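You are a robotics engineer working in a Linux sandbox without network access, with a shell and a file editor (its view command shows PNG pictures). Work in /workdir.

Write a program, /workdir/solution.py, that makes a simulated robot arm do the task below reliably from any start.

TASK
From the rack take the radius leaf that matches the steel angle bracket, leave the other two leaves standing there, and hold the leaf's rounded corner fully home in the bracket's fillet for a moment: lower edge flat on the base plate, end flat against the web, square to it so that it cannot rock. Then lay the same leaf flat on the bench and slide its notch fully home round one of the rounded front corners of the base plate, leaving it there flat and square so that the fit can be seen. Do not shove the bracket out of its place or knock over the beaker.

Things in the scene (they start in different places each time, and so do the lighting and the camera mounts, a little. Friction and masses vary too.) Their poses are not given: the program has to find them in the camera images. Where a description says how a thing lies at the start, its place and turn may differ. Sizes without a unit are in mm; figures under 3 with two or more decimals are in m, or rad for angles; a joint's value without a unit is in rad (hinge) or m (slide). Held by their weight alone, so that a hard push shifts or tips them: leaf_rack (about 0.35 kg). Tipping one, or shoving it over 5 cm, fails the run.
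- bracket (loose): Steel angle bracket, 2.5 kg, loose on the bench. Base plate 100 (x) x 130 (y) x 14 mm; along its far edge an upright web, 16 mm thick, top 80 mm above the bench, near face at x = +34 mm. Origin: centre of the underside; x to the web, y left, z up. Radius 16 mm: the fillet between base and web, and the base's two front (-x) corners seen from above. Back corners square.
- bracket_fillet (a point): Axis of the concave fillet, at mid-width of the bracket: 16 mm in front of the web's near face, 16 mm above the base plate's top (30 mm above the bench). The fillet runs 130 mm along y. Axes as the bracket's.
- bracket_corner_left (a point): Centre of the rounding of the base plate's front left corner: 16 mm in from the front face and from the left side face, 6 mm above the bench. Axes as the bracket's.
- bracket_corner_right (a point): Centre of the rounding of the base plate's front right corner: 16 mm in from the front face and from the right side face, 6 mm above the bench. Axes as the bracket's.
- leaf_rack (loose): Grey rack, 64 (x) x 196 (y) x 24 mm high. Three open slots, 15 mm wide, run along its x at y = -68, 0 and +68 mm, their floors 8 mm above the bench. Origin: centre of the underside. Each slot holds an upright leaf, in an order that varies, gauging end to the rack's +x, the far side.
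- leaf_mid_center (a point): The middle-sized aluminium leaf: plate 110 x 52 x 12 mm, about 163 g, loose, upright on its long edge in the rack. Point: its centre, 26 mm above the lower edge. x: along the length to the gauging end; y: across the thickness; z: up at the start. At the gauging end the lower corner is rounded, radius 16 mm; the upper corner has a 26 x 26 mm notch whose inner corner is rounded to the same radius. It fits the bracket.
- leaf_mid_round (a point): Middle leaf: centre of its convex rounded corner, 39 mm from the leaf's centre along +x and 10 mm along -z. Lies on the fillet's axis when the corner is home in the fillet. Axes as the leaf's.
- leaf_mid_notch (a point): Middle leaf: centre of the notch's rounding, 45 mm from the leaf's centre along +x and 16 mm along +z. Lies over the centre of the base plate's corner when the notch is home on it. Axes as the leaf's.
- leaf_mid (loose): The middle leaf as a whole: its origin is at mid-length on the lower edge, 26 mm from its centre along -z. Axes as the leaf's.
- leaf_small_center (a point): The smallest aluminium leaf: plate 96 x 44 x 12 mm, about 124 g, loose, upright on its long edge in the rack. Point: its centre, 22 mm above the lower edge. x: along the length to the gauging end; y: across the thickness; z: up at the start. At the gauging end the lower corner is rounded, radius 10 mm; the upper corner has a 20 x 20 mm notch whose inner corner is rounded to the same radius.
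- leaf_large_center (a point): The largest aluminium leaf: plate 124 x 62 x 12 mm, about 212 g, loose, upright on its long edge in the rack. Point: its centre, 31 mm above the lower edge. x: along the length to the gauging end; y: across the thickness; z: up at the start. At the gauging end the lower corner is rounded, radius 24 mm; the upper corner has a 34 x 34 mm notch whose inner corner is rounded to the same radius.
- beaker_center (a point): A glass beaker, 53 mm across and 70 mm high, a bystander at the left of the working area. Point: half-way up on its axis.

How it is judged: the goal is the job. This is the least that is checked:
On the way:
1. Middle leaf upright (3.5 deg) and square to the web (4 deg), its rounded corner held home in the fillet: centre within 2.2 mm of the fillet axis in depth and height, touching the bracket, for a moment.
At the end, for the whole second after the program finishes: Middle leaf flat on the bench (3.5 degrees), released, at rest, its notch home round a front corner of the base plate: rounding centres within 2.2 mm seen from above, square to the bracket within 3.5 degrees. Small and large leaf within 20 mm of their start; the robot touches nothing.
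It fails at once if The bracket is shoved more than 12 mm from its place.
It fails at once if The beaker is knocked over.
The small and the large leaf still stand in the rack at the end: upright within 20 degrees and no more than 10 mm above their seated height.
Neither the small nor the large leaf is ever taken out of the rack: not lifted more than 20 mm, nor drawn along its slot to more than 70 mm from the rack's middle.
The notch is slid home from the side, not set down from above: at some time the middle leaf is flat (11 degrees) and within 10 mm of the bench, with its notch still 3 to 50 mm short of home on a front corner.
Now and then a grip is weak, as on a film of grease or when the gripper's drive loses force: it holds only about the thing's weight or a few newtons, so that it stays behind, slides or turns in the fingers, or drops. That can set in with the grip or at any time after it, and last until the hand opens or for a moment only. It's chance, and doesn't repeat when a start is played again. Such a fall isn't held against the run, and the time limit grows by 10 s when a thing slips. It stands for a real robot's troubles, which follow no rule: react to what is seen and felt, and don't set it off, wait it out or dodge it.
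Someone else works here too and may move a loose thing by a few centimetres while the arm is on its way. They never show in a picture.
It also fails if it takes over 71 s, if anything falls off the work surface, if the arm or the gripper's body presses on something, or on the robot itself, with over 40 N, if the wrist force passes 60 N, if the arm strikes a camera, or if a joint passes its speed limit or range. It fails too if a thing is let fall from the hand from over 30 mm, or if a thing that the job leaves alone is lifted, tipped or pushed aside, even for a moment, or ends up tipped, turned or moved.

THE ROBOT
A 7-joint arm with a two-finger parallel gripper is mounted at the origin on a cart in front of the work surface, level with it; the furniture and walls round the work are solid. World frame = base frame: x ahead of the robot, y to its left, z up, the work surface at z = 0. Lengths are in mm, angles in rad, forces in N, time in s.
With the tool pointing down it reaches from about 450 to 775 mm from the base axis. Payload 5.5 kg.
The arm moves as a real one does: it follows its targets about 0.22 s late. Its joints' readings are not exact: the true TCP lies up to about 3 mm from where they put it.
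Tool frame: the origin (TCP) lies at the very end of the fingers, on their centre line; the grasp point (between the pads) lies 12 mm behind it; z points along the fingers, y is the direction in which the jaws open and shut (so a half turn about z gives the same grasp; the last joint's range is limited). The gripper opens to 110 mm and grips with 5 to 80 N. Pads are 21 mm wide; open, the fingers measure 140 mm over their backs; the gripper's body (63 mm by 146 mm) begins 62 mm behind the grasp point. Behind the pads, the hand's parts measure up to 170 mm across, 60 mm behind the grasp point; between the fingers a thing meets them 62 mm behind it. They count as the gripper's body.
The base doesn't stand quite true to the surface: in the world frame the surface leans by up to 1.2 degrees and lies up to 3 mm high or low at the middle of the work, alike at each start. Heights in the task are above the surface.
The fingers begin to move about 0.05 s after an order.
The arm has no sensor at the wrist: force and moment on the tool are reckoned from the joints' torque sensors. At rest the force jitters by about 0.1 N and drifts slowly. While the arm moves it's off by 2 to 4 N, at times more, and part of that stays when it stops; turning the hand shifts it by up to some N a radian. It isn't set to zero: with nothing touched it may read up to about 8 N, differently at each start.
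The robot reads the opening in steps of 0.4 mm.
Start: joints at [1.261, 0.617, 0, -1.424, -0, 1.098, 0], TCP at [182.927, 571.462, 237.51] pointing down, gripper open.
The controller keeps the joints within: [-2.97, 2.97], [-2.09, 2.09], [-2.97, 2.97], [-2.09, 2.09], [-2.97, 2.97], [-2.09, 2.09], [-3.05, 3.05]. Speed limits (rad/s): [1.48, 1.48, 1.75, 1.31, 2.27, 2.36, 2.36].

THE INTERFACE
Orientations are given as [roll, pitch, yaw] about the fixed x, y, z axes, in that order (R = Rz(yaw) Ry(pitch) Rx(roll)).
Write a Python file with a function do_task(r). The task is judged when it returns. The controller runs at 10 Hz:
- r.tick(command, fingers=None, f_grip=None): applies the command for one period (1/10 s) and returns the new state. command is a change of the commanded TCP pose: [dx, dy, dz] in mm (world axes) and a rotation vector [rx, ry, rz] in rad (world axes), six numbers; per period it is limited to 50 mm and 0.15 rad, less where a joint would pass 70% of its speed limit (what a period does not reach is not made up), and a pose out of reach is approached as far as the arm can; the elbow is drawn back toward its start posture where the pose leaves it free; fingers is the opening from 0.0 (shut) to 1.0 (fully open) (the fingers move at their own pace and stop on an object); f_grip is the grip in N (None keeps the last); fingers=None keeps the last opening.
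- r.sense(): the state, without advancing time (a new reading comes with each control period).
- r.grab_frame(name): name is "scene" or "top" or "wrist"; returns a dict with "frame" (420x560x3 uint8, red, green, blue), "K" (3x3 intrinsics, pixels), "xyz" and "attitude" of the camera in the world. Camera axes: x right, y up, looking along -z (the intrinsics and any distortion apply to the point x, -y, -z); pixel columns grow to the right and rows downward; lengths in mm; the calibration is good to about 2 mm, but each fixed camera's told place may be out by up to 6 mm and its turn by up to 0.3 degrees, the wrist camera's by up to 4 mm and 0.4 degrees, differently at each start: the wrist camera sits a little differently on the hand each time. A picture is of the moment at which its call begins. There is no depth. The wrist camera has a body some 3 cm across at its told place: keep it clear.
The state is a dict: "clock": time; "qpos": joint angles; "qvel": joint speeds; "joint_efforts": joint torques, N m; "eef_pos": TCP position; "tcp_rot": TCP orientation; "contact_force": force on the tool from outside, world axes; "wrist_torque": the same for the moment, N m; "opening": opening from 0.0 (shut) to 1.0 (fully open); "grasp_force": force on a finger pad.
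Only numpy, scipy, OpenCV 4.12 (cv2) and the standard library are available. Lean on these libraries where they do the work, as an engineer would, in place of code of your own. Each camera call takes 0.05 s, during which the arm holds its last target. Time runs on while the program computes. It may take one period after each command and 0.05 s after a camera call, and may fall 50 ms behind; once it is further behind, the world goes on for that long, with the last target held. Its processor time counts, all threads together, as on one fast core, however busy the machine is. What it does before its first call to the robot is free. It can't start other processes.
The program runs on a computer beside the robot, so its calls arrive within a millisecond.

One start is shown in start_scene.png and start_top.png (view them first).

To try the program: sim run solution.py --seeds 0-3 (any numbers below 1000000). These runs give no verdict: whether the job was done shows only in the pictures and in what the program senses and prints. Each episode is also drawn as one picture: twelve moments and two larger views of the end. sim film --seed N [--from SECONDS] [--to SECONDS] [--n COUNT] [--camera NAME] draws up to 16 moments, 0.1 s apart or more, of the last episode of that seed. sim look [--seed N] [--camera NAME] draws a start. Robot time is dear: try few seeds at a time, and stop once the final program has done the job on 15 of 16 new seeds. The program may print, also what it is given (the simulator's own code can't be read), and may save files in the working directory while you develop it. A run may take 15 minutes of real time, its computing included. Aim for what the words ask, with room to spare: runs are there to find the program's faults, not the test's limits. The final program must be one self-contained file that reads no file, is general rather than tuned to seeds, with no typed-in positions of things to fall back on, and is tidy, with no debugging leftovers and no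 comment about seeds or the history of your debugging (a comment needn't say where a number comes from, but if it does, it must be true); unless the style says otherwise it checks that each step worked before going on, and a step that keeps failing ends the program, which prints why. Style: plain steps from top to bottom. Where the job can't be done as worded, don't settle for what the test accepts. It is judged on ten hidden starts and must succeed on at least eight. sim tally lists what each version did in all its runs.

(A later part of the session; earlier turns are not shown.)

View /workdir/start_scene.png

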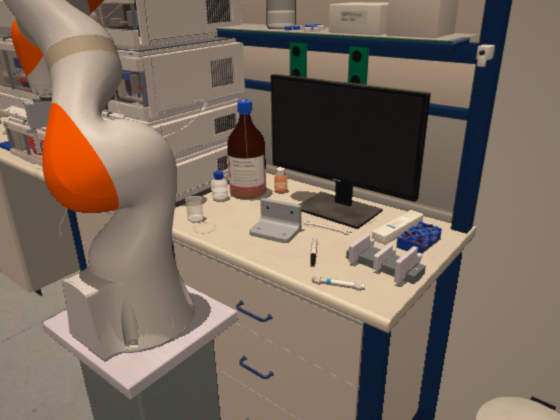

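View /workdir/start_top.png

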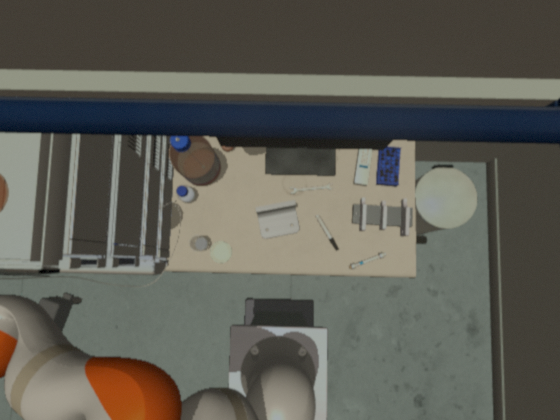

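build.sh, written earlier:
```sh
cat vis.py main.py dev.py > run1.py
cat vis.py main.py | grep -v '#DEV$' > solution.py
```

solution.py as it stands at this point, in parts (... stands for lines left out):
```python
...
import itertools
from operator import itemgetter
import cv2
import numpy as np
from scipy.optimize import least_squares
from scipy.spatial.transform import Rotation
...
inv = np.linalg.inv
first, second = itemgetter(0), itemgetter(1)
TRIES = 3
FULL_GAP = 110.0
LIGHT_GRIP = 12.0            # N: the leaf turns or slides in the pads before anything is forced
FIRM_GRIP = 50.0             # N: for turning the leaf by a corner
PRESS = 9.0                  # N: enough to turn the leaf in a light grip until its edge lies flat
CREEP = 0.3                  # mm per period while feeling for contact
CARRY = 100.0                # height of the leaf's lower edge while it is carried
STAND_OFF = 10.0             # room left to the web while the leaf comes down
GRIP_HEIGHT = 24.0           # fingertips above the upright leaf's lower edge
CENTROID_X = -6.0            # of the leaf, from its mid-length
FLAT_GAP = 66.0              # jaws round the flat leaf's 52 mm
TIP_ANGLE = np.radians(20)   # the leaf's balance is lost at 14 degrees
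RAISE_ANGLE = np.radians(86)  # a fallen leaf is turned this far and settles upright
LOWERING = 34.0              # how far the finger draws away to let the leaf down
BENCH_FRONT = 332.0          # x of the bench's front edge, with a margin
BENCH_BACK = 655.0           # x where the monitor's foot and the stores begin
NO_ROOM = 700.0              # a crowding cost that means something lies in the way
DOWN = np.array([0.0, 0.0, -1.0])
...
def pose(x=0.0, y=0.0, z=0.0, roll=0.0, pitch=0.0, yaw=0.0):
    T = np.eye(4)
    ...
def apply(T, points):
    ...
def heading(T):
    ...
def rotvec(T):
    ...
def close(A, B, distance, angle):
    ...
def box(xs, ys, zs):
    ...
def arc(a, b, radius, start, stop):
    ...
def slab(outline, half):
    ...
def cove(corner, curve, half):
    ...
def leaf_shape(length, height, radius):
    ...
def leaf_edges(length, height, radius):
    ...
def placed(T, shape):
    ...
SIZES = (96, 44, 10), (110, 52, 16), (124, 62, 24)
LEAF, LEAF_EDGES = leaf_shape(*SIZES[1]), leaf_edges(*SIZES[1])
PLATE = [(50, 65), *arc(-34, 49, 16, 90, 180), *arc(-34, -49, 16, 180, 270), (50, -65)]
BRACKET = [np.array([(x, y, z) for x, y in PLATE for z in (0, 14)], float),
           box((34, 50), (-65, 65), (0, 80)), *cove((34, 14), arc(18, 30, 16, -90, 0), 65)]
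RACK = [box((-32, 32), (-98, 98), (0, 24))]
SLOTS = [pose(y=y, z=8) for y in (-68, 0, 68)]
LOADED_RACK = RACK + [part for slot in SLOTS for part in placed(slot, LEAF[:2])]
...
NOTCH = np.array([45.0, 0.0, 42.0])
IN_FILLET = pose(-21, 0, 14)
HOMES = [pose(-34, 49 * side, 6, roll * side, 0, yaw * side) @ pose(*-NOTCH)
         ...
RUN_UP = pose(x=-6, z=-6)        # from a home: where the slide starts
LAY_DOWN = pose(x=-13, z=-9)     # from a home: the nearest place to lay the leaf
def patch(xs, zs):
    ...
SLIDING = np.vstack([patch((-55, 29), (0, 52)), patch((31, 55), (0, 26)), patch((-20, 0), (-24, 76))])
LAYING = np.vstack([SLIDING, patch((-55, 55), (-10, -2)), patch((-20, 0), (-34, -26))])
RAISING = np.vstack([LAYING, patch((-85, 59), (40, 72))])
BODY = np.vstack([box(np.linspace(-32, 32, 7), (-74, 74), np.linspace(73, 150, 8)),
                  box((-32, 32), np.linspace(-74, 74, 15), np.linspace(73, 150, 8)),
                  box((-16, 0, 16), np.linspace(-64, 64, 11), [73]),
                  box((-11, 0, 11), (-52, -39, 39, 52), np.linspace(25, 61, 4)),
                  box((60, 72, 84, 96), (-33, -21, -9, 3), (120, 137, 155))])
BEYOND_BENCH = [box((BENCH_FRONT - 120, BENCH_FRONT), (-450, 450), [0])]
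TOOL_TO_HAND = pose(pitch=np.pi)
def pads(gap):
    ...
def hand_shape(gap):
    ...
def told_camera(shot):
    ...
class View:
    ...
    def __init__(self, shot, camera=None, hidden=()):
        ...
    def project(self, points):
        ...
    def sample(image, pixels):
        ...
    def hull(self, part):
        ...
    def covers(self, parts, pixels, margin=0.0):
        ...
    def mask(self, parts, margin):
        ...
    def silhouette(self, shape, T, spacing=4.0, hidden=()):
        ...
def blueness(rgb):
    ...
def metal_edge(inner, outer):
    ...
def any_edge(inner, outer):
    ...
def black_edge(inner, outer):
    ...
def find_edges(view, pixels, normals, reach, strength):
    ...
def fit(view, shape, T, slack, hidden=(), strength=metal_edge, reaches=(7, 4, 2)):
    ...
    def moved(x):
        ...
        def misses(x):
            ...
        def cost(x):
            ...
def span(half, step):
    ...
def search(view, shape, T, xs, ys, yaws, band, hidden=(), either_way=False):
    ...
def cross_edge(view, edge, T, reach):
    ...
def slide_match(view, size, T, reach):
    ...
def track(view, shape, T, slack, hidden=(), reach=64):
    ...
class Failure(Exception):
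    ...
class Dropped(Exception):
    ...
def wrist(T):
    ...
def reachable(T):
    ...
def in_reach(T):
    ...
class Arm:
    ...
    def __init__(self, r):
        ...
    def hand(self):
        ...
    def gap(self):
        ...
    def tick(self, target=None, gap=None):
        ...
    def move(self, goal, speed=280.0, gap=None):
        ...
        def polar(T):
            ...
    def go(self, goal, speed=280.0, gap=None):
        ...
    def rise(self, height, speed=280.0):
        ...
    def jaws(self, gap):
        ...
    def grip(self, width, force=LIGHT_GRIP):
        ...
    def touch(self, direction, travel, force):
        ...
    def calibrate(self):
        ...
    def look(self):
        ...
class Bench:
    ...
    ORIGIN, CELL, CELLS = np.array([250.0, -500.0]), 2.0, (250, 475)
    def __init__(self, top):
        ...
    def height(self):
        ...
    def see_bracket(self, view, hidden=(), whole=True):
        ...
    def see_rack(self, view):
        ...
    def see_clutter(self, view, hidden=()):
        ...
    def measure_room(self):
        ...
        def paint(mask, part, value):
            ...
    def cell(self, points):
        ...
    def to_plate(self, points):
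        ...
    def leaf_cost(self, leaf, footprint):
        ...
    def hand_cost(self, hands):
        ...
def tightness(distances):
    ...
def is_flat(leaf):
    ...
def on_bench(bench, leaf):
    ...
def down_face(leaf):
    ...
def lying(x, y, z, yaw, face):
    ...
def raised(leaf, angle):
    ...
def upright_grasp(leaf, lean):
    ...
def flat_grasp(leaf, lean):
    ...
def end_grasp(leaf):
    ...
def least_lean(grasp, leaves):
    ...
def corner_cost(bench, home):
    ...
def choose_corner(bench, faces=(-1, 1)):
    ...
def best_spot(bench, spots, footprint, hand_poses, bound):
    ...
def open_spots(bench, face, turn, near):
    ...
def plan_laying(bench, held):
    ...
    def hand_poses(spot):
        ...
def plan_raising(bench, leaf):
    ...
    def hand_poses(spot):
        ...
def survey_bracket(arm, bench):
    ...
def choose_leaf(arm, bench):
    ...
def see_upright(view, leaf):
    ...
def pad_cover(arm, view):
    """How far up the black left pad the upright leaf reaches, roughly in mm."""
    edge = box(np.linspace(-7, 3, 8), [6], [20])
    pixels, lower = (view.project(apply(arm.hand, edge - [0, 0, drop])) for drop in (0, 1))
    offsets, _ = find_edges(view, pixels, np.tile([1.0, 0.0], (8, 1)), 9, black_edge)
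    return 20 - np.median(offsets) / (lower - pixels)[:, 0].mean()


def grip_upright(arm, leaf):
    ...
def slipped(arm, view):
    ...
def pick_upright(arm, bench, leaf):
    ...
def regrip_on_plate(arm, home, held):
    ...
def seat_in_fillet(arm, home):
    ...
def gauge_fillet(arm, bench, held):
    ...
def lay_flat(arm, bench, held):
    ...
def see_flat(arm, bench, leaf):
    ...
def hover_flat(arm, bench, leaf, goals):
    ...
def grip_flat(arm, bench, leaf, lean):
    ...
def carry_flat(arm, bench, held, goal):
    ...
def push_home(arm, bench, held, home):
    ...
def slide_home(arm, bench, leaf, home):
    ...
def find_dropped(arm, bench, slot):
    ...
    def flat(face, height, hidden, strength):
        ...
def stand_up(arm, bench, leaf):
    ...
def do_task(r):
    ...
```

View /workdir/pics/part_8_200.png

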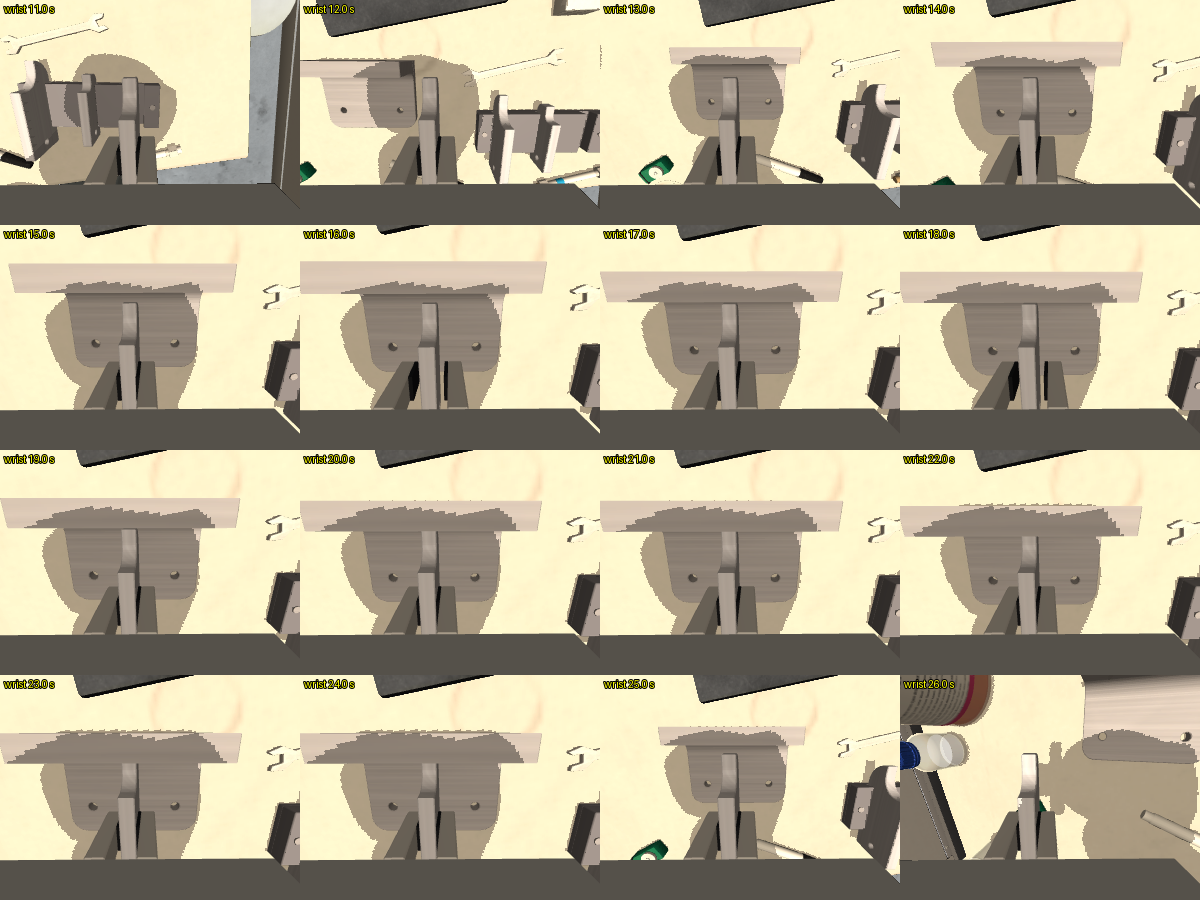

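```bash
cd /workdir && sim run run1.py --seeds 200 > o3.txt; sed -n 1,40p o3.txt | cut -c1-150; cat dbg.py multi.py; ls *.py
```

```text
seed 200: ran (39.18 s, 0.48 s of it while the program computed)
  peaks (forces smoothed over 0.04 s; joint_speed as a share of its limit): {'wrist_N': 20.34, 'joint_speed': 0.58}
  printed:
    tag 022855
    0.1 cal [ 1.06  1.31 -0.29  0.    0.    0.02] 0.77
    0.3 top [570.    24.     0.     0.     0.    -6.88] 0.78 [ 462.   -221.      0.      0.      0.     -6.88] 0.75
    4.4 track 7 [568.23  33.59  -0.89   0.     0.   -10.52] 0.98
    6.3 rack [ 466.34 -209.04   -0.76    0.      0.    -10.2 ] 0.73
    6.3 sizes [0.39 0.81 0.54 0.74 0.35 0.23 0.25 0.55 0.72] [2.28 1.47 1.83]
    7.7 rack [ 465.72 -210.14   -2.61    0.      0.    -10.03] 0.98
    7.7 upright [ 452.43 -277.37    7.24    0.      0.     -9.06] 0.62
    9.1 grip 11.91
    9.8 cover -0.01 12.0
    11.0 cover -0.04 12.0
    13.1 track 7 [568.28  32.11  -0.32   0.     0.   -10.58] 0.95
    13.1 cover -0.47 12.0
    14.5 track 7 [568.53  31.37   0.7    0.     0.   -10.57] 0.93
    14.5 cover -0.32 12.0
    16.6   touch [ 0.  0. -1.] 3.87 [ 0.38  0.42  0.63  0.86 12.69 21.08 15.3 ]
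    18.9   touch [ 0.98 -0.18  0.  ] 4.64 [0.9  0.78 0.76 2.97 5.74 8.36 4.75]
    19.4   touch [ 0.  0. -1.] 0.12 [ 0.   -1.13  3.06 12.55 21.13 16.39]
    19.4 FILLET True 1.12 -1.76
    20.3 hold [-1.65  4.55 14.25]
    20.3 track 7 [568.34  31.22   0.7    0.     0.   -10.56] 0.95
    20.6 homes [688. 200.   0.   0.]
    20.6 plan 5.16 [-79.  91.   6.  90.   0.   0.] [ 0. -0. -0.  0.  0.  0.]
    23.3 track 7 [569.67  31.18   0.7    0.     0.   -10.54] 1.0
    23.3 cover -0.05 12.0
    25.5   touch [ 0.  0. -1.] 2.37 [-0.81 -0.73 -0.66  2.04 13.11 21.79 16.69]
    29.4 track 7 [568.99  30.77   0.7    0.     0.   -10.47] 0.72
    29.5 track 7 [497.8  158.87   5.71  90.     0.   -10.37] 0.87
    29.5 CORNER -14.2 -22.12 0.1
    31.5 grip 51.75
    31.5 track 7 [569.09  30.09   0.7    0.     0.   -10.49] 0.94
    31.5 track 7 [497.75 158.78   6.34  90.     0.   -10.29] 0.81
    32.8 track 7 [569.1   30.4    0.7    0.     0.   -10.46] 1.0
    32.8 track 7 [504.81 138.72   6.52  90.     0.01 -10.46] 0.83
    33.3 track 7 [569.1   30.33   0.7    0.     0.   -10.49] 1.0
    33.3 track 7 [506.36 136.59   6.49  90.     0.01 -10.49] 0.99
    34.3   touch [-0.18 -0.98  0.  ] 1.83 [ 0.07 -0.07 -0.17  0.    3.23  4.47  3.46]
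from vis import *
np.set_printoptions(precision=2,suppress=True,linewidth=150)
def draw(v,items,k=2):
    im=cv2.resize(np.clip(v.rgb[...,::-1]*1.4,0,255).astype(np.uint8),None,fx=k,fy=k,interpolation=cv2.INTER_CUBIC)
    for sh,T in items:
        p,n=v.silhouette(sh,T)
        for q in v.project(apply(T,p)): cv2.circle(im,tuple(((q+.5)*k-.5).round().astype(int)),1,(0,0,255),-1)
    return im
def st(T): return np.r_[T[:3,3],np.degrees(Rotation.from_matrix(T[:3,:3]).as_euler('xyz'))]

import pickle
def load(tag):
    f=open('data/r_%06d.pkl'%int(tag),'rb');o=[]
    while True:
        try:o.append(pickle.load(f))
        except Exception: return o
import sys
from dbg import *
def getv(tag,i,cache={}):
    if tag not in cache: cache[tag]=[x[1:] for x in load(tag) if x[0]=='i']
    c,rgb,P,cam,hid,items=cache[tag][i]
    v=View.__new__(View);v.rgb=rgb.astype(np.float32)+4;v.P=P;v.camera=cam;v.hidden=hid
    return v,items,c
if __name__=='__main__':
  out=[]
  for a in sys.argv[1:]:
    t,ii=a.split(':')
    for i in ii.split(','):
        v,it,c=getv(t,int(i));v.rgb=v.rgb*110/np.median(v.rgb[150:360,200:300])/1.4;im=draw(v,it,3)[330:1110,520:980].copy();cv2.putText(im,f'{t}:{i} t={c:.1f}',(5,18),0,.6,(255,0,0),2);out.append(im)
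  while len(out)%4: out.append(out[0]*0)
  cv2.imwrite('m.png',np.vstack([np.hstack(out[i:i+4]) for i in range(0,len(out),4)]))
dbg.py
dev.py
main.py
main1.py
maps.py
multi.py
p0.py
p1.py
replan.py
run1.py
run2.py
sheet.py
solution.py
summ.py
t.py
test1.py
vis.py
```

```bash
cd /workdir && cat > padlook.py <<'E'
import sys,pickle
from dbg import load,st
exec(open('solution.py').read())
class A: pass
def frames(tag):
    R=load(tag);F=[x for x in R if x[0]=='f' and x[1]=='wrist']
    a=A();s=F[0][3];hand=pose(*s["eef_pos"],*s["tcp_rot"])@TOOL_TO_HAND
    v=View(F[0][2]);seen,q=fit(v,pads(FULL_GAP),hand,[3,3,3,.003,.003,.003],strength=black_edge,reaches=(14,7,3,2))
    tm,m=inv(hand)@v.camera,inv(seen)@v.camera
    for _,_,shot,s in F:
        if abs(s['opening']*110-12)<2:
            h=told_camera(shot)@inv(tm);a=A();a.hand=pose(*s["eef_pos"],*s["tcp_rot"])@TOOL_TO_HAND
            yield a,View(shot,h@m),shot,s['clock']
if __name__=='__main__':
  rows=[]
  for tag in sys.argv[1:]:
    row=[]
    for a,v,shot,c in frames(tag):
        edge=box(np.linspace(-7,3,8),[6],[20]);px=v.project(apply(a.hand,edge))
        off,_=find_edges(v,px,np.tile([1.,0],(8,1)),9,black_edge)
        print(tag,round(c,1),round(pad_cover(a,v),2),off)
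        x0,y0=(px.mean(0)-[25,35]).astype(int);im=shot['frame'][y0:y0+70,x0:x0+50,::-1].astype(float)
        im=cv2.resize((255*(im/255)**.6).astype(np.uint8),None,fx=5,fy=5,interpolation=0)
        for p,o in zip(px,off): cv2.circle(im,(int((p[0]+o-x0+.5)*5),int((p[1]-y0+.5)*5)),1,(0,0,255),-1)
        row.append(im)
    row=(row+[row[0]*0]*8)[:8];rows.append(np.hstack(row))
  cv2.imwrite('m.png',np.vstack(rows))
E
python3 padlook.py 22855 52914 36130
```

View /workdir/m.png

```text
22855 9.1 33.79 [-5.01 -4.96 -5.09 -5.13 -5.19 -5.2  -5.19 -5.18]
22855 9.8 33.66 [-4.97 -5.06 -5.05 -5.07 -5.15 -5.17 -5.19 -5.22]
22855 11.0 33.48 [-4.93 -4.92 -5.08 -5.02 -5.01 -5.1  -5.14 -5.2 ]
22855 13.1 32.73 [-4.74 -4.74 -4.7  -4.7  -4.81 -4.85 -5.03 -5.1 ]
22855 14.5 33.49 [-4.92 -4.92 -5.04 -5.04 -4.96 -5.04 -5.07 -5.15]
22855 20.3 33.59 [-4.95 -5.09 -5.05 -5.07 -4.97 -5.11 -5.16 -5.16]
22855 20.3 33.5 [-4.91 -4.93 -5.06 -5.03 -4.96 -5.11 -5.19 -5.18]
22855 23.3 33.72 [-4.94 -5.09 -5.08 -5.09 -5.15 -5.18 -5.28 -5.27]
52914 9.4 30.82 [-3.93 -4.   -3.99 -3.94 -3.88 -3.74 -3.95 -4.07]
52914 10.0 30.84 [-3.92 -3.98 -4.   -3.93 -3.8  -3.82 -3.98 -4.15]
52914 11.3 30.7 [-3.85 -3.95 -3.97 -3.85 -3.78 -3.79 -4.01 -4.11]
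52914 12.8 30.43 [-3.78 -3.94 -3.84 -3.69 -3.74 -3.64 -3.89 -4.03]
52914 14.3 30.68 [-3.86 -3.97 -3.92 -3.83 -3.7  -3.73 -3.99 -4.1 ]
52914 20.0 30.79 [-3.78 -3.95 -3.96 -3.9  -3.81 -3.8  -3.95 -4.04]
52914 20.1 30.78 [-3.74 -3.96 -3.99 -3.89 -3.88 -3.8  -3.96 -4.09]
52914 24.3 30.7 [-3.88 -3.91 -3.94 -3.89 -3.87 -3.82 -3.91 -4.02]
36130 9.3 34.37 [-4.48 -4.61 -4.73 -4.81 -4.94 -4.95 -4.96 -5.16]
36130 10.0 34.36 [-4.66 -4.61 -4.64 -4.79 -4.97 -4.98 -4.96 -5.17]
36130 11.2 34.21 [-4.5  -4.63 -4.74 -4.77 -4.89 -4.93 -4.93 -5.15]
36130 13.8 33.69 [-4.32 -4.42 -4.48 -4.63 -4.67 -4.76 -4.83 -5.08]
36130 15.2 34.01 [-4.46 -4.64 -4.71 -4.7  -4.79 -4.97 -4.95 -5.13]
36130 21.6 34.23 [-4.47 -4.61 -4.75 -4.77 -4.89 -4.93 -4.95 -5.1 ]
36130 21.6 34.11 [-4.61 -4.66 -4.71 -4.7  -4.87 -4.96 -4.91 -5.08]
36130 25.3 33.51 [-4.19 -4.33 -4.4  -4.55 -4.62 -4.72 -4.73 -4.65]
```

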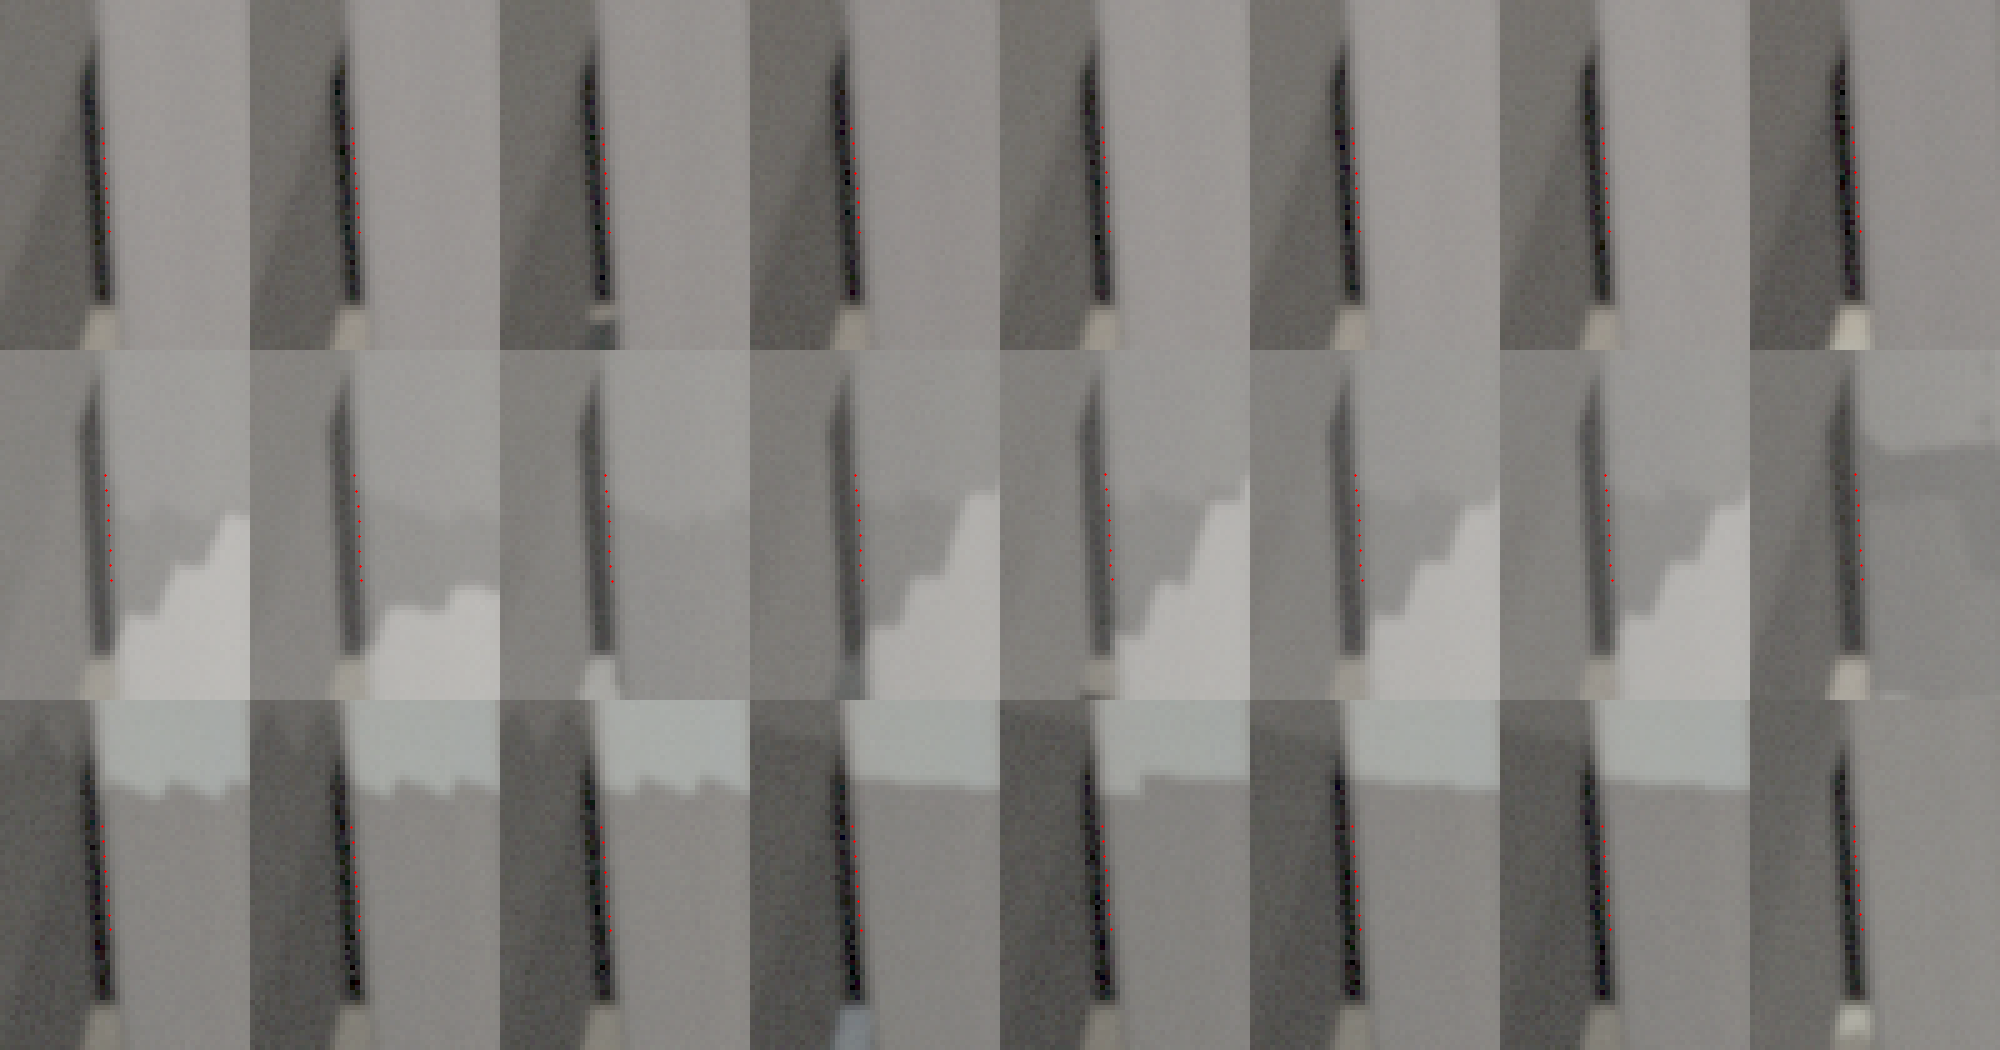

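```bash
cd /workdir && python3 - <<'E'
s=open('main.py').read()
a='''    edge = box(np.linspace(-7, 3, 8), [6], [20])
    pixels, lower = (view.project(apply(arm.hand, edge - [0, 0, drop])) for drop in (0, 1))
'''
b='''    hand, edge = view.camera @ inv(arm.mount), box(np.linspace(-7, 3, 8), [6], [20])
    pixels, lower = (view.project(apply(hand, edge - [0, 0, drop])) for drop in (0, 1))
'''
assert a in s
open('main.py','w').write(s.replace(a,b))
s=open('padlook.py').read().replace("a=A();a.hand=","a=A();a.mount=m;a.hand=")
open('padlook.py','w').write(s)
E
sh build.sh; cat > padstat.py <<'E'
import glob,os
exec(open('padlook.py').read().split("if __name__")[0])
for f in sorted(glob.glob('data/r_0*.pkl'),key=os.path.getmtime)[-32:]:
    try: c=np.array([pad_cover(a,v) for a,v,_,_ in frames(f[7:13])])
    except Exception as e: continue
    if len(c): print(f[7:13],round(c[0],1),np.round(c[1:]-c[0],1))
E
python3 padstat.py
```

```text
024990 32.9 [-15.7 -18.  -18.3 -13.4   0.5]
059900 33.5 [ 0.  -0.1 -0.2 -0.1 -0.1 -0.2]
055285 33.8 [ 0.   0.   0.  -0.1 -2.3 -2.  -2.  -2.1]
003688 33.2 [-0.  -0.2 -0.4 -0.3 -0.1  0. ]
049806 36.8 [-0.3 -0.4 -0.4  0.3  0.7  0.5]
057303 33.0 [ 0.2  0.1 -0.3 -0.3 -0.3 -0.3 -0.4]
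048264 34.1 [-0.  -0.  -0.3 -0.2 -0.2  0.  -0.2]
058402 32.0 [ 0.  -0.2 -0.1 -0.3 -0.2 -0.3  0.9]
037780 36.8 [-0.  -0.2 -0.3 -0.   0.6  0.6  0.6]
035592 33.6 [ 0.  -0.1 -0.2]
056757 33.2 [-0.  -4.6 -0.   0.1 -0.1 -0.1 -2.1 -2.2 -2.1 -2.2 -2.1 -2.1 -1.9 -2.1 -1.9]
017185 32.0 [ 0.  -0.2 -0.3 -0.2 -0.3 -0.2  0.6]
064645 37.0 [-18.2  -0.   -0.    0.2  -0.    0.3   0.6   0.6   0.5]
017496 35.0 [-16.9  -0.   -0.   -0.1  -0.1]
045771 35.0 [-0.  -0.   0.  -0.   0.  -0.  -0.1  0.2  0.   0.1  0.4]
002617 34.7 [ 0.2  0.1 -0.1 -0.  -0.  -0.  -0.3]
029538 34.4 [-0.1 -0.2 -0.3 -0.2 -0.2 -0.3 -0.3]
048433 34.9 [ 0.1  0.1 -0.   0.2 -0.1 -0.1  0. ]
002220 34.7 [-0.1  0.  -0.5 -0.4 -0.5 -0.4 -0.5]
004409 35.6 [-0.1 -0.2 -0.3 -0.3 -0.5 -0.4 -0.4]
058184 34.6 [ 0.  -0.2 -0.3 -0.1 -0.2  0.1 -0.3]
036758 34.3 [ 0.  -0.  -0.3 -0.2 -0.4 -0.3 -0.5]
036130 34.4 [ 0.1 -0.1 -0.5 -0.5 -0.1 -0.3 -0.8]
008141 34.9 [ 0.1 -0.1 -0.1 -0.2  0.1  0.1 -0.1]
052914 30.8 [ 0.1  0.  -0.1 -0.1  0.   0.  -0. ]
064922 35.5 [ 0.2  0.1 -0.1 -0.1  0.2  0.1 -0. ]
008305 33.9 [ 0.1 -0.1 -0.2 -0.2 -0.1 -0.1 -0.4]
025700 33.8 [ 0.1 -0.  -0.2 -0.3 -0.2  0.   0.4]
017352 34.3 [-0.1 -0.1 -0.2 -0.3 -0.2 -0.2 -0.1]
006553 35.0 [-0.  -0.1 -0.  -0.3 -0.3 -0.2 -0.3 -0.2 -0.2 -0.1 -0. ]
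022855 33.7 [-0.  -0.  -0.5 -0.3 -0.2 -0.2 -0.3]
```

```bash
cd /workdir && python3 - <<'E'
import cv2,numpy as np
im=cv2.imread('pics/part_8_200.png');out=[]
for i in range(12):
    t=im[225*(i//4):225*(i//4+1),300*(i%4):300*(i%4+1)]
    c=cv2.resize(t[68:188,105:155],None,fx=6,fy=6,interpolation=cv2.INTER_CUBIC);c=np.clip(c*1.5,0,255).astype(np.uint8)
    cv2.putText(c,str(11+i),(5,20),0,.7,(255,0,0),2);out.append(c)
    print(11+i,t[160,116:140,1], t[116:128,129,1])
cv2.imwrite('m.png',np.vstack([np.hstack(out[:6]),np.hstack(out[6:])]))
E
```

View /workdir/m.png

```text
11 [ 61  17  17  17  15 142 155 157 158 159 159 158 157 157 158 159 159 160
 160 140  17  17  34  92] [ 90  90  92  92 142 159 159 159 158 158 158 158]
12 [ 61  17  17  17  15 142 155 157 158 159 159 158 157 157 158 159 159 160
 160 140  17  17  35  92] [ 90  90  92  92 142 159 159 159 158 158 158 158]
13 [ 61  17  17  17  15 142 155 157 158 159 159 158 157 157 158 159 159 160
 160 140  17  17  35  92] [ 90  90  92  92 142 159 159 158 158 158 158 158]
14 [ 61  17  17  17  15 142 155 157 158 159 159 158 157 157 158 159 159 160
 160 140  17  17  35  92] [ 90  90  92  92 142 159 159 158 158 158 158 158]
15 [ 61  17  17  17  15 142 155 157 158 159 159 158 157 157 158 159 159 160
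 160 140  17  17  35  92] [ 90  90  92  92 142 159 159 158 158 158 158 158]
16 [  7   7  45 158 135 155 156 157 159 160 158 157 156 157 158 159 159 160
 160 132  86  70  71  70] [ 98  91  90  91  92  92 125 158 158 158 158 158]
17 [ 61  17  17  17 135 155 156 157 159 160 158 157 156 157 158 159 159 160
 160 133  31  17  35  92] [ 98  91  90  91  92  92 142 158 158 158 158 158]
18 [  7   7  45 158 129 155 156 157 158 160 159 157 156 157 158 159 159 160
 160 133  86  70  71  70] [102  92  90  91  92  92 125 158 158 158 158 158]
19 [ 61  17  17  73 142 155 156 157 159 159 158 157 156 157 158 159 160 160
 154 133  31  17  35  92] [104  94  90  91  91  92  92 158 158 158 158 158]
20 [ 61  17  17  73 142 155 156 157 159 159 158 157 156 157 158 159 160 160
 154 133  31  17  35  92] [104  94  90  91  91  92  92 158 158 158 158 158]
21 [ 61  17  17  73 142 155 156 157 159 159 158 157 156 157 158 159 160 160
 154 133  31  17  35  92] [104  94  90  91  91  92  92 158 158 158 158 158]
22 [ 61  17  17  73 142 155 156 157 159 159 158 157 156 157 158 159 160 160
 154 133  31  17  35  92] [104  94  90  91  91  92  92 158 158 158 158 158]
```

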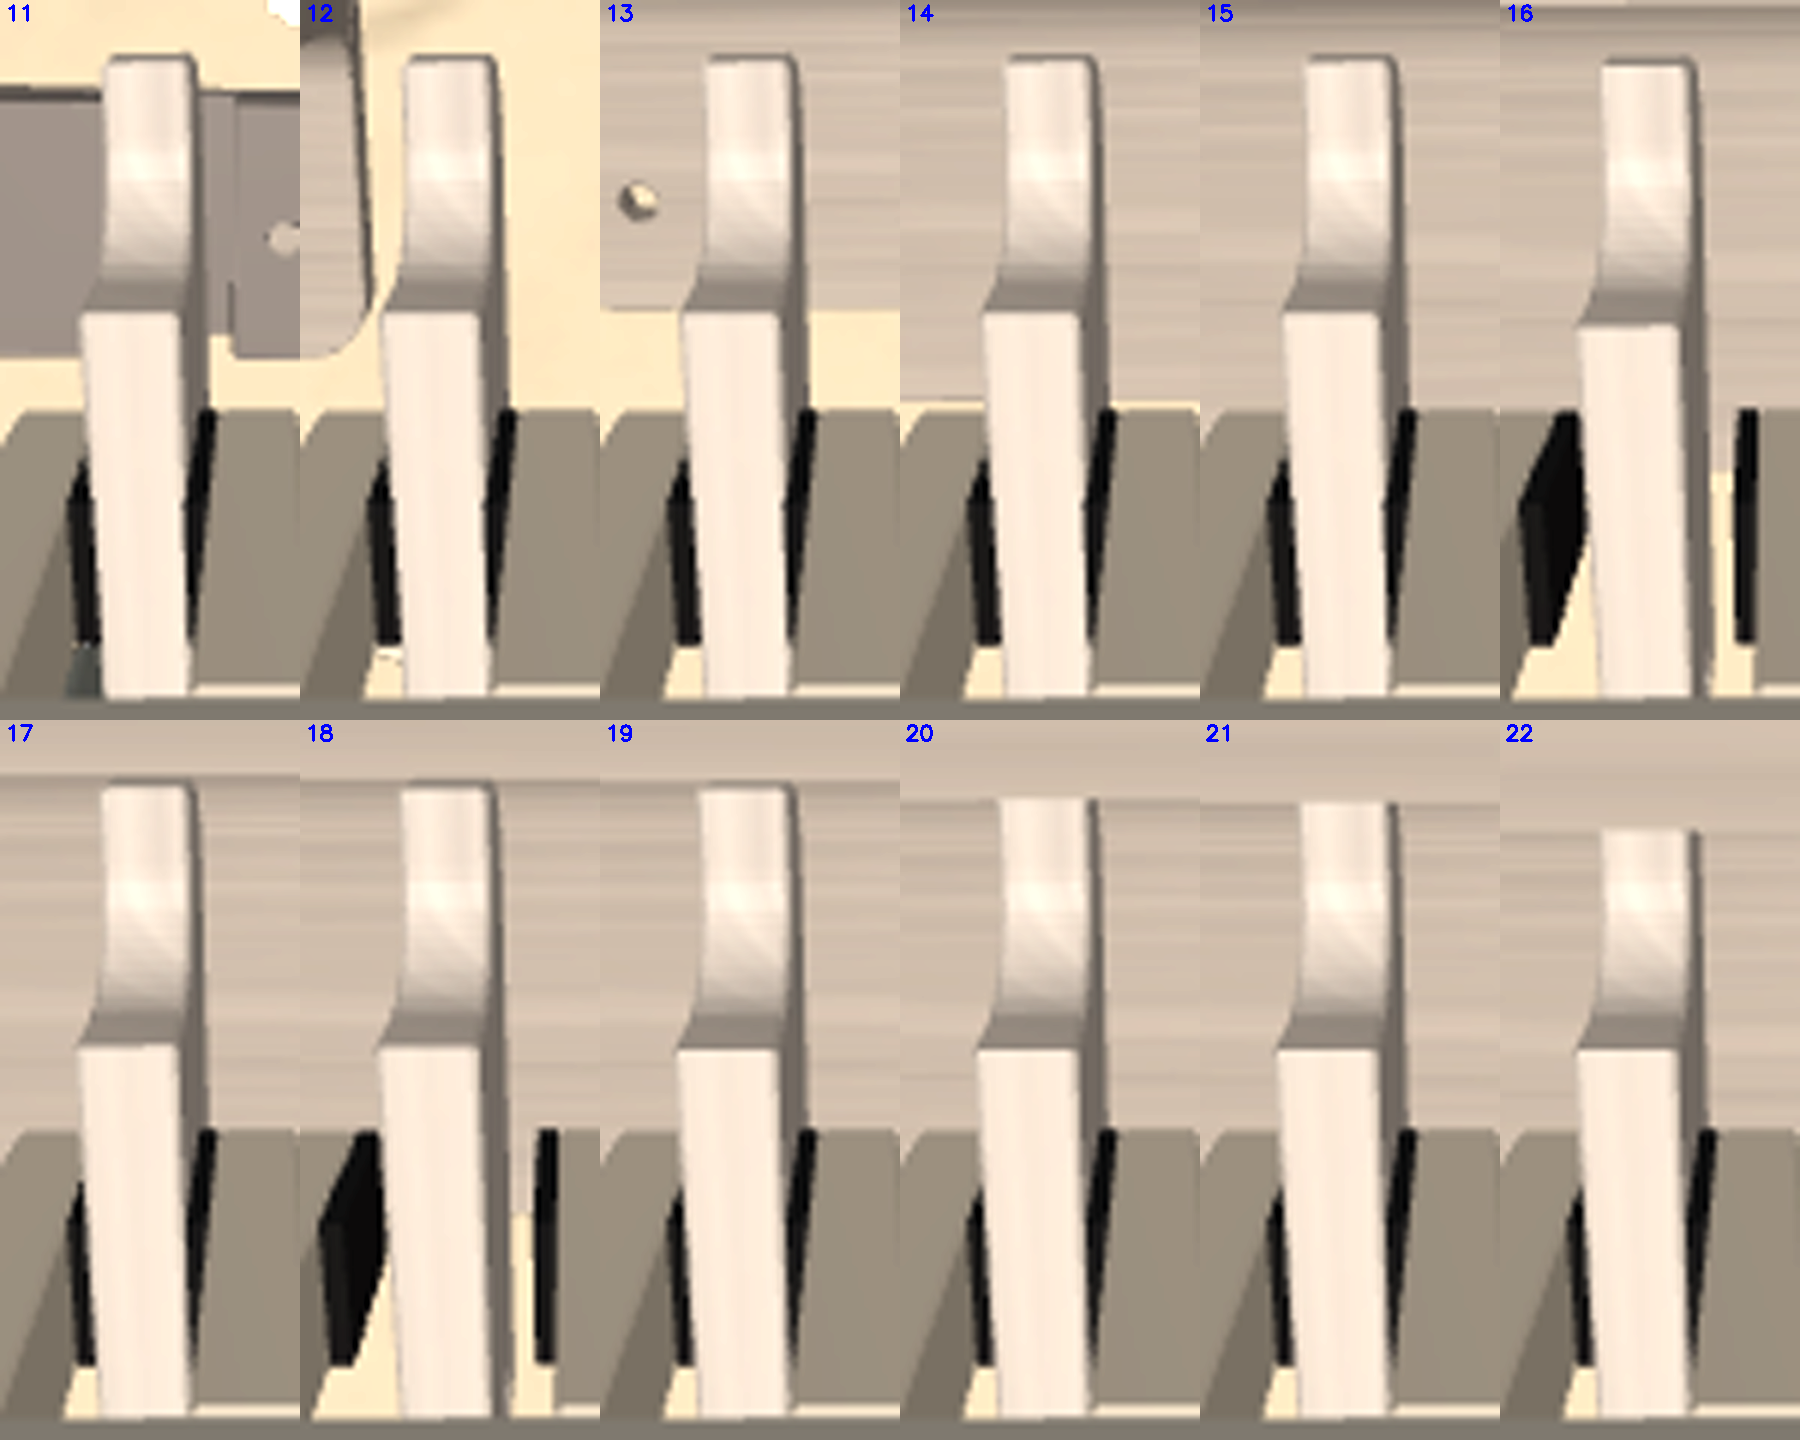

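```bash
cd /workdir && cat > stale.py <<'E'
import sys
from dbg import load,st
exec(open('solution.py').read())
np.set_printoptions(precision=2,suppress=True)
H=lambda s:pose(*s["eef_pos"],*s["tcp_rot"])@TOOL_TO_HAND
for tag in sys.argv[1:]:
    tm=None;last=None
    for x in load(tag):
        if x[0]=='t': last=x[4]
        if x[0]=='f' and x[1]=='wrist':
            if tm is None: tm=inv(H(x[3]))@told_camera(x[2]);continue
            h=told_camera(x[2])@inv(tm)
            print(tag,'%.3f %.3f'%(last['clock'],x[3]['clock']),(inv(h)@H(last))[:3,3],(inv(h)@H(x[3]))[:3,3],'bright',x[2]['frame'].mean().round())
E
python3 stale.py 22855 36130
```

```text
22855 4.317 4.367 [0. 0. 0.] [ 0.04 -0.05 -0.02] bright 102.0
22855 6.217 6.267 [ 0.   -0.01  0.  ] [-0.02 -0.05 -0.01] bright 109.0
22855 7.533 7.583 [ 0. -0.  0.] [ 0.01 -0.03 -0.04] bright 102.0
22855 9.058 9.108 [ 0. -0.  0.] [-0.   -0.01  0.  ] bright 110.0
22855 9.708 9.758 [-0. -0.  0.] [-0.01 -0.    0.08] bright 108.0
22855 10.958 11.008 [ 0.   -0.01  0.  ] [-0.01  0.    0.09] bright 100.0
22855 13.008 13.058 [ 0. -0.  0.] [-0.02  0.07 -0.  ] bright 103.0
22855 14.458 14.508 [ 0. -0.  0.] [ 0.01 -0.   -0.05] bright 110.0
22855 20.208 20.258 [ 0. -0.  0.] [ 0. -0.  0.] bright 110.0
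22855 20.208 20.308 [ 0. -0.  0.] [0. 0. 0.] bright 110.0
22855 23.208 23.258 [ 0. -0.  0.] [ 0.   -0.03 -0.07] bright 96.0
22855 29.358 29.408 [-0. -0. -0.] [-0.    0.02  0.02] bright 111.0
22855 31.483 31.533 [ 0. -0.  0.] [ 0. -0.  0.] bright 112.0
22855 32.733 32.783 [-0.   -0.01  0.  ] [ 0.02 -0.05  0.  ] bright 112.0
22855 33.283 33.333 [-0. -0.  0.] [ 0.03 -0.03  0.  ] bright 112.0
22855 36.733 36.783 [ 0. -0.  0.] [-0.   -0.    0.06] bright 111.0
36130 4.175 4.225 [-0.  0.  0.] [ 0.04 -0.02 -0.03] bright 83.0
36130 6.325 6.375 [ 0. -0.  0.] [-0.04 -0.04 -0.01] bright 85.0
36130 7.750 7.800 [0. 0. 0.] [ 0.01 -0.02 -0.03] bright 81.0
36130 9.275 9.325 [0. 0. 0.] [-0.  0.  0.] bright 85.0
36130 9.925 9.975 [0. 0. 0.] [-0.01  0.    0.08] bright 84.0
36130 11.175 11.225 [0. 0. 0.] [-0.01  0.01  0.08] bright 82.0
36130 13.725 13.775 [-0.  0.  0.] [-0.03  0.04  0.  ] bright 86.0
36130 15.175 15.225 [-0.  0. -0.] [ 0.01  0.   -0.06] bright 87.0
36130 21.525 21.575 [0. 0. 0.] [0. 0. 0.] bright 90.0
36130 21.525 21.625 [0. 0. 0.] [-0. -0.  0.] bright 90.0
36130 25.283 25.333 [-0. -0.  0.] [ 0.    0.03 -0.07] bright 82.0
36130 30.933 30.983 [-0.  0.  0.] [-0.01 -0.    0.01] bright 84.0
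36130 33.050 33.100 [-0. -0.  0.] [-0. -0.  0.] bright 84.0
36130 36.100 36.150 [ 0. -0.  0.] [-0.04  0.02 -0.01] bright 86.0
36130 39.550 39.600 [-0. -0.  0.] [-0.   -0.    0.02] bright 89.0
36130 40.100 40.150 [-0. -0. -0.] [0.03 0.02 0.02] bright 88.0
36130 40.650 40.700 [-0.  0.  0.] [0.03 0.04 0.01] bright 88.0
36130 43.900 43.950 [ 0. -0.  0.] [-0.02  0.    0.06] bright 90.0
```

```bash
cd /workdir && cat > padnoise.py <<'E'
exec(open('padlook.py').read().split("if __name__")[0])
rng=np.random.default_rng(0)
for tag in ['22855','36130']:
  for a,v,shot,c in frames(tag):
    o=[]
    for k in range(150):
        s=dict(shot);s['frame']=np.clip(shot['frame']+rng.normal(0,2,shot['frame'].shape),0,255).astype(np.uint8) if k%2 else shot['frame']
        w=View(s,v.camera);w.P=np.array([[1,0,rng.uniform(-.5,.5)*0],[0,1,rng.uniform(-2,2)],[0,0,1]])@w.P
        o.append(pad_cover(a,w))
    print(tag,round(c,1),np.percentile(o,[0,5,50,95,100]).round(2))
E
python3 padnoise.py; diff <(grep -v '#DEV$' run1.py | head -1130) solution.py | head; grep -n -B3 -A3 "'cover'" main.py
```

```text
22855 9.1 [33.24 33.39 33.72 33.97 33.99]
22855 9.8 [33.25 33.29 33.75 34.05 34.09]
22855 11.0 [33.2  33.25 33.66 33.89 33.97]
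22855 13.1 [32.78 32.82 33.29 33.64 33.69]
22855 14.5 [32.83 32.88 33.35 33.68 33.73]
22855 20.3 [33.06 33.11 33.52 33.84 33.91]
22855 20.3 [33.06 33.09 33.54 33.86 33.89]
22855 23.3 [32.96 33.04 33.51 33.75 33.8 ]
36130 9.3 [33.97 34.03 34.41 34.8  34.83]
36130 10.0 [33.95 34.   34.44 34.83 34.88]
36130 11.2 [33.89 33.96 34.43 34.86 34.94]
36130 13.8 [33.51 33.57 33.82 34.18 34.21]
36130 15.2 [33.56 33.59 33.89 34.57 34.64]
36130 21.6 [33.86 33.92 34.25 34.7  34.75]
36130 21.6 [33.73 33.79 34.06 34.66 34.74]
36130 25.3 [33.   33.08 33.52 33.87 33.93]
481-
482-def slipped(arm, view):
483-    """Whether the upright leaf has slid in the pads since it was gripped."""
484:    log('cover', pad_cover(arm, view) - arm.mark, arm.state['grasp_force'])  #DEV
485-    return abs(pad_cover(arm, view) - arm.mark) > 2.0
486-
487-
```

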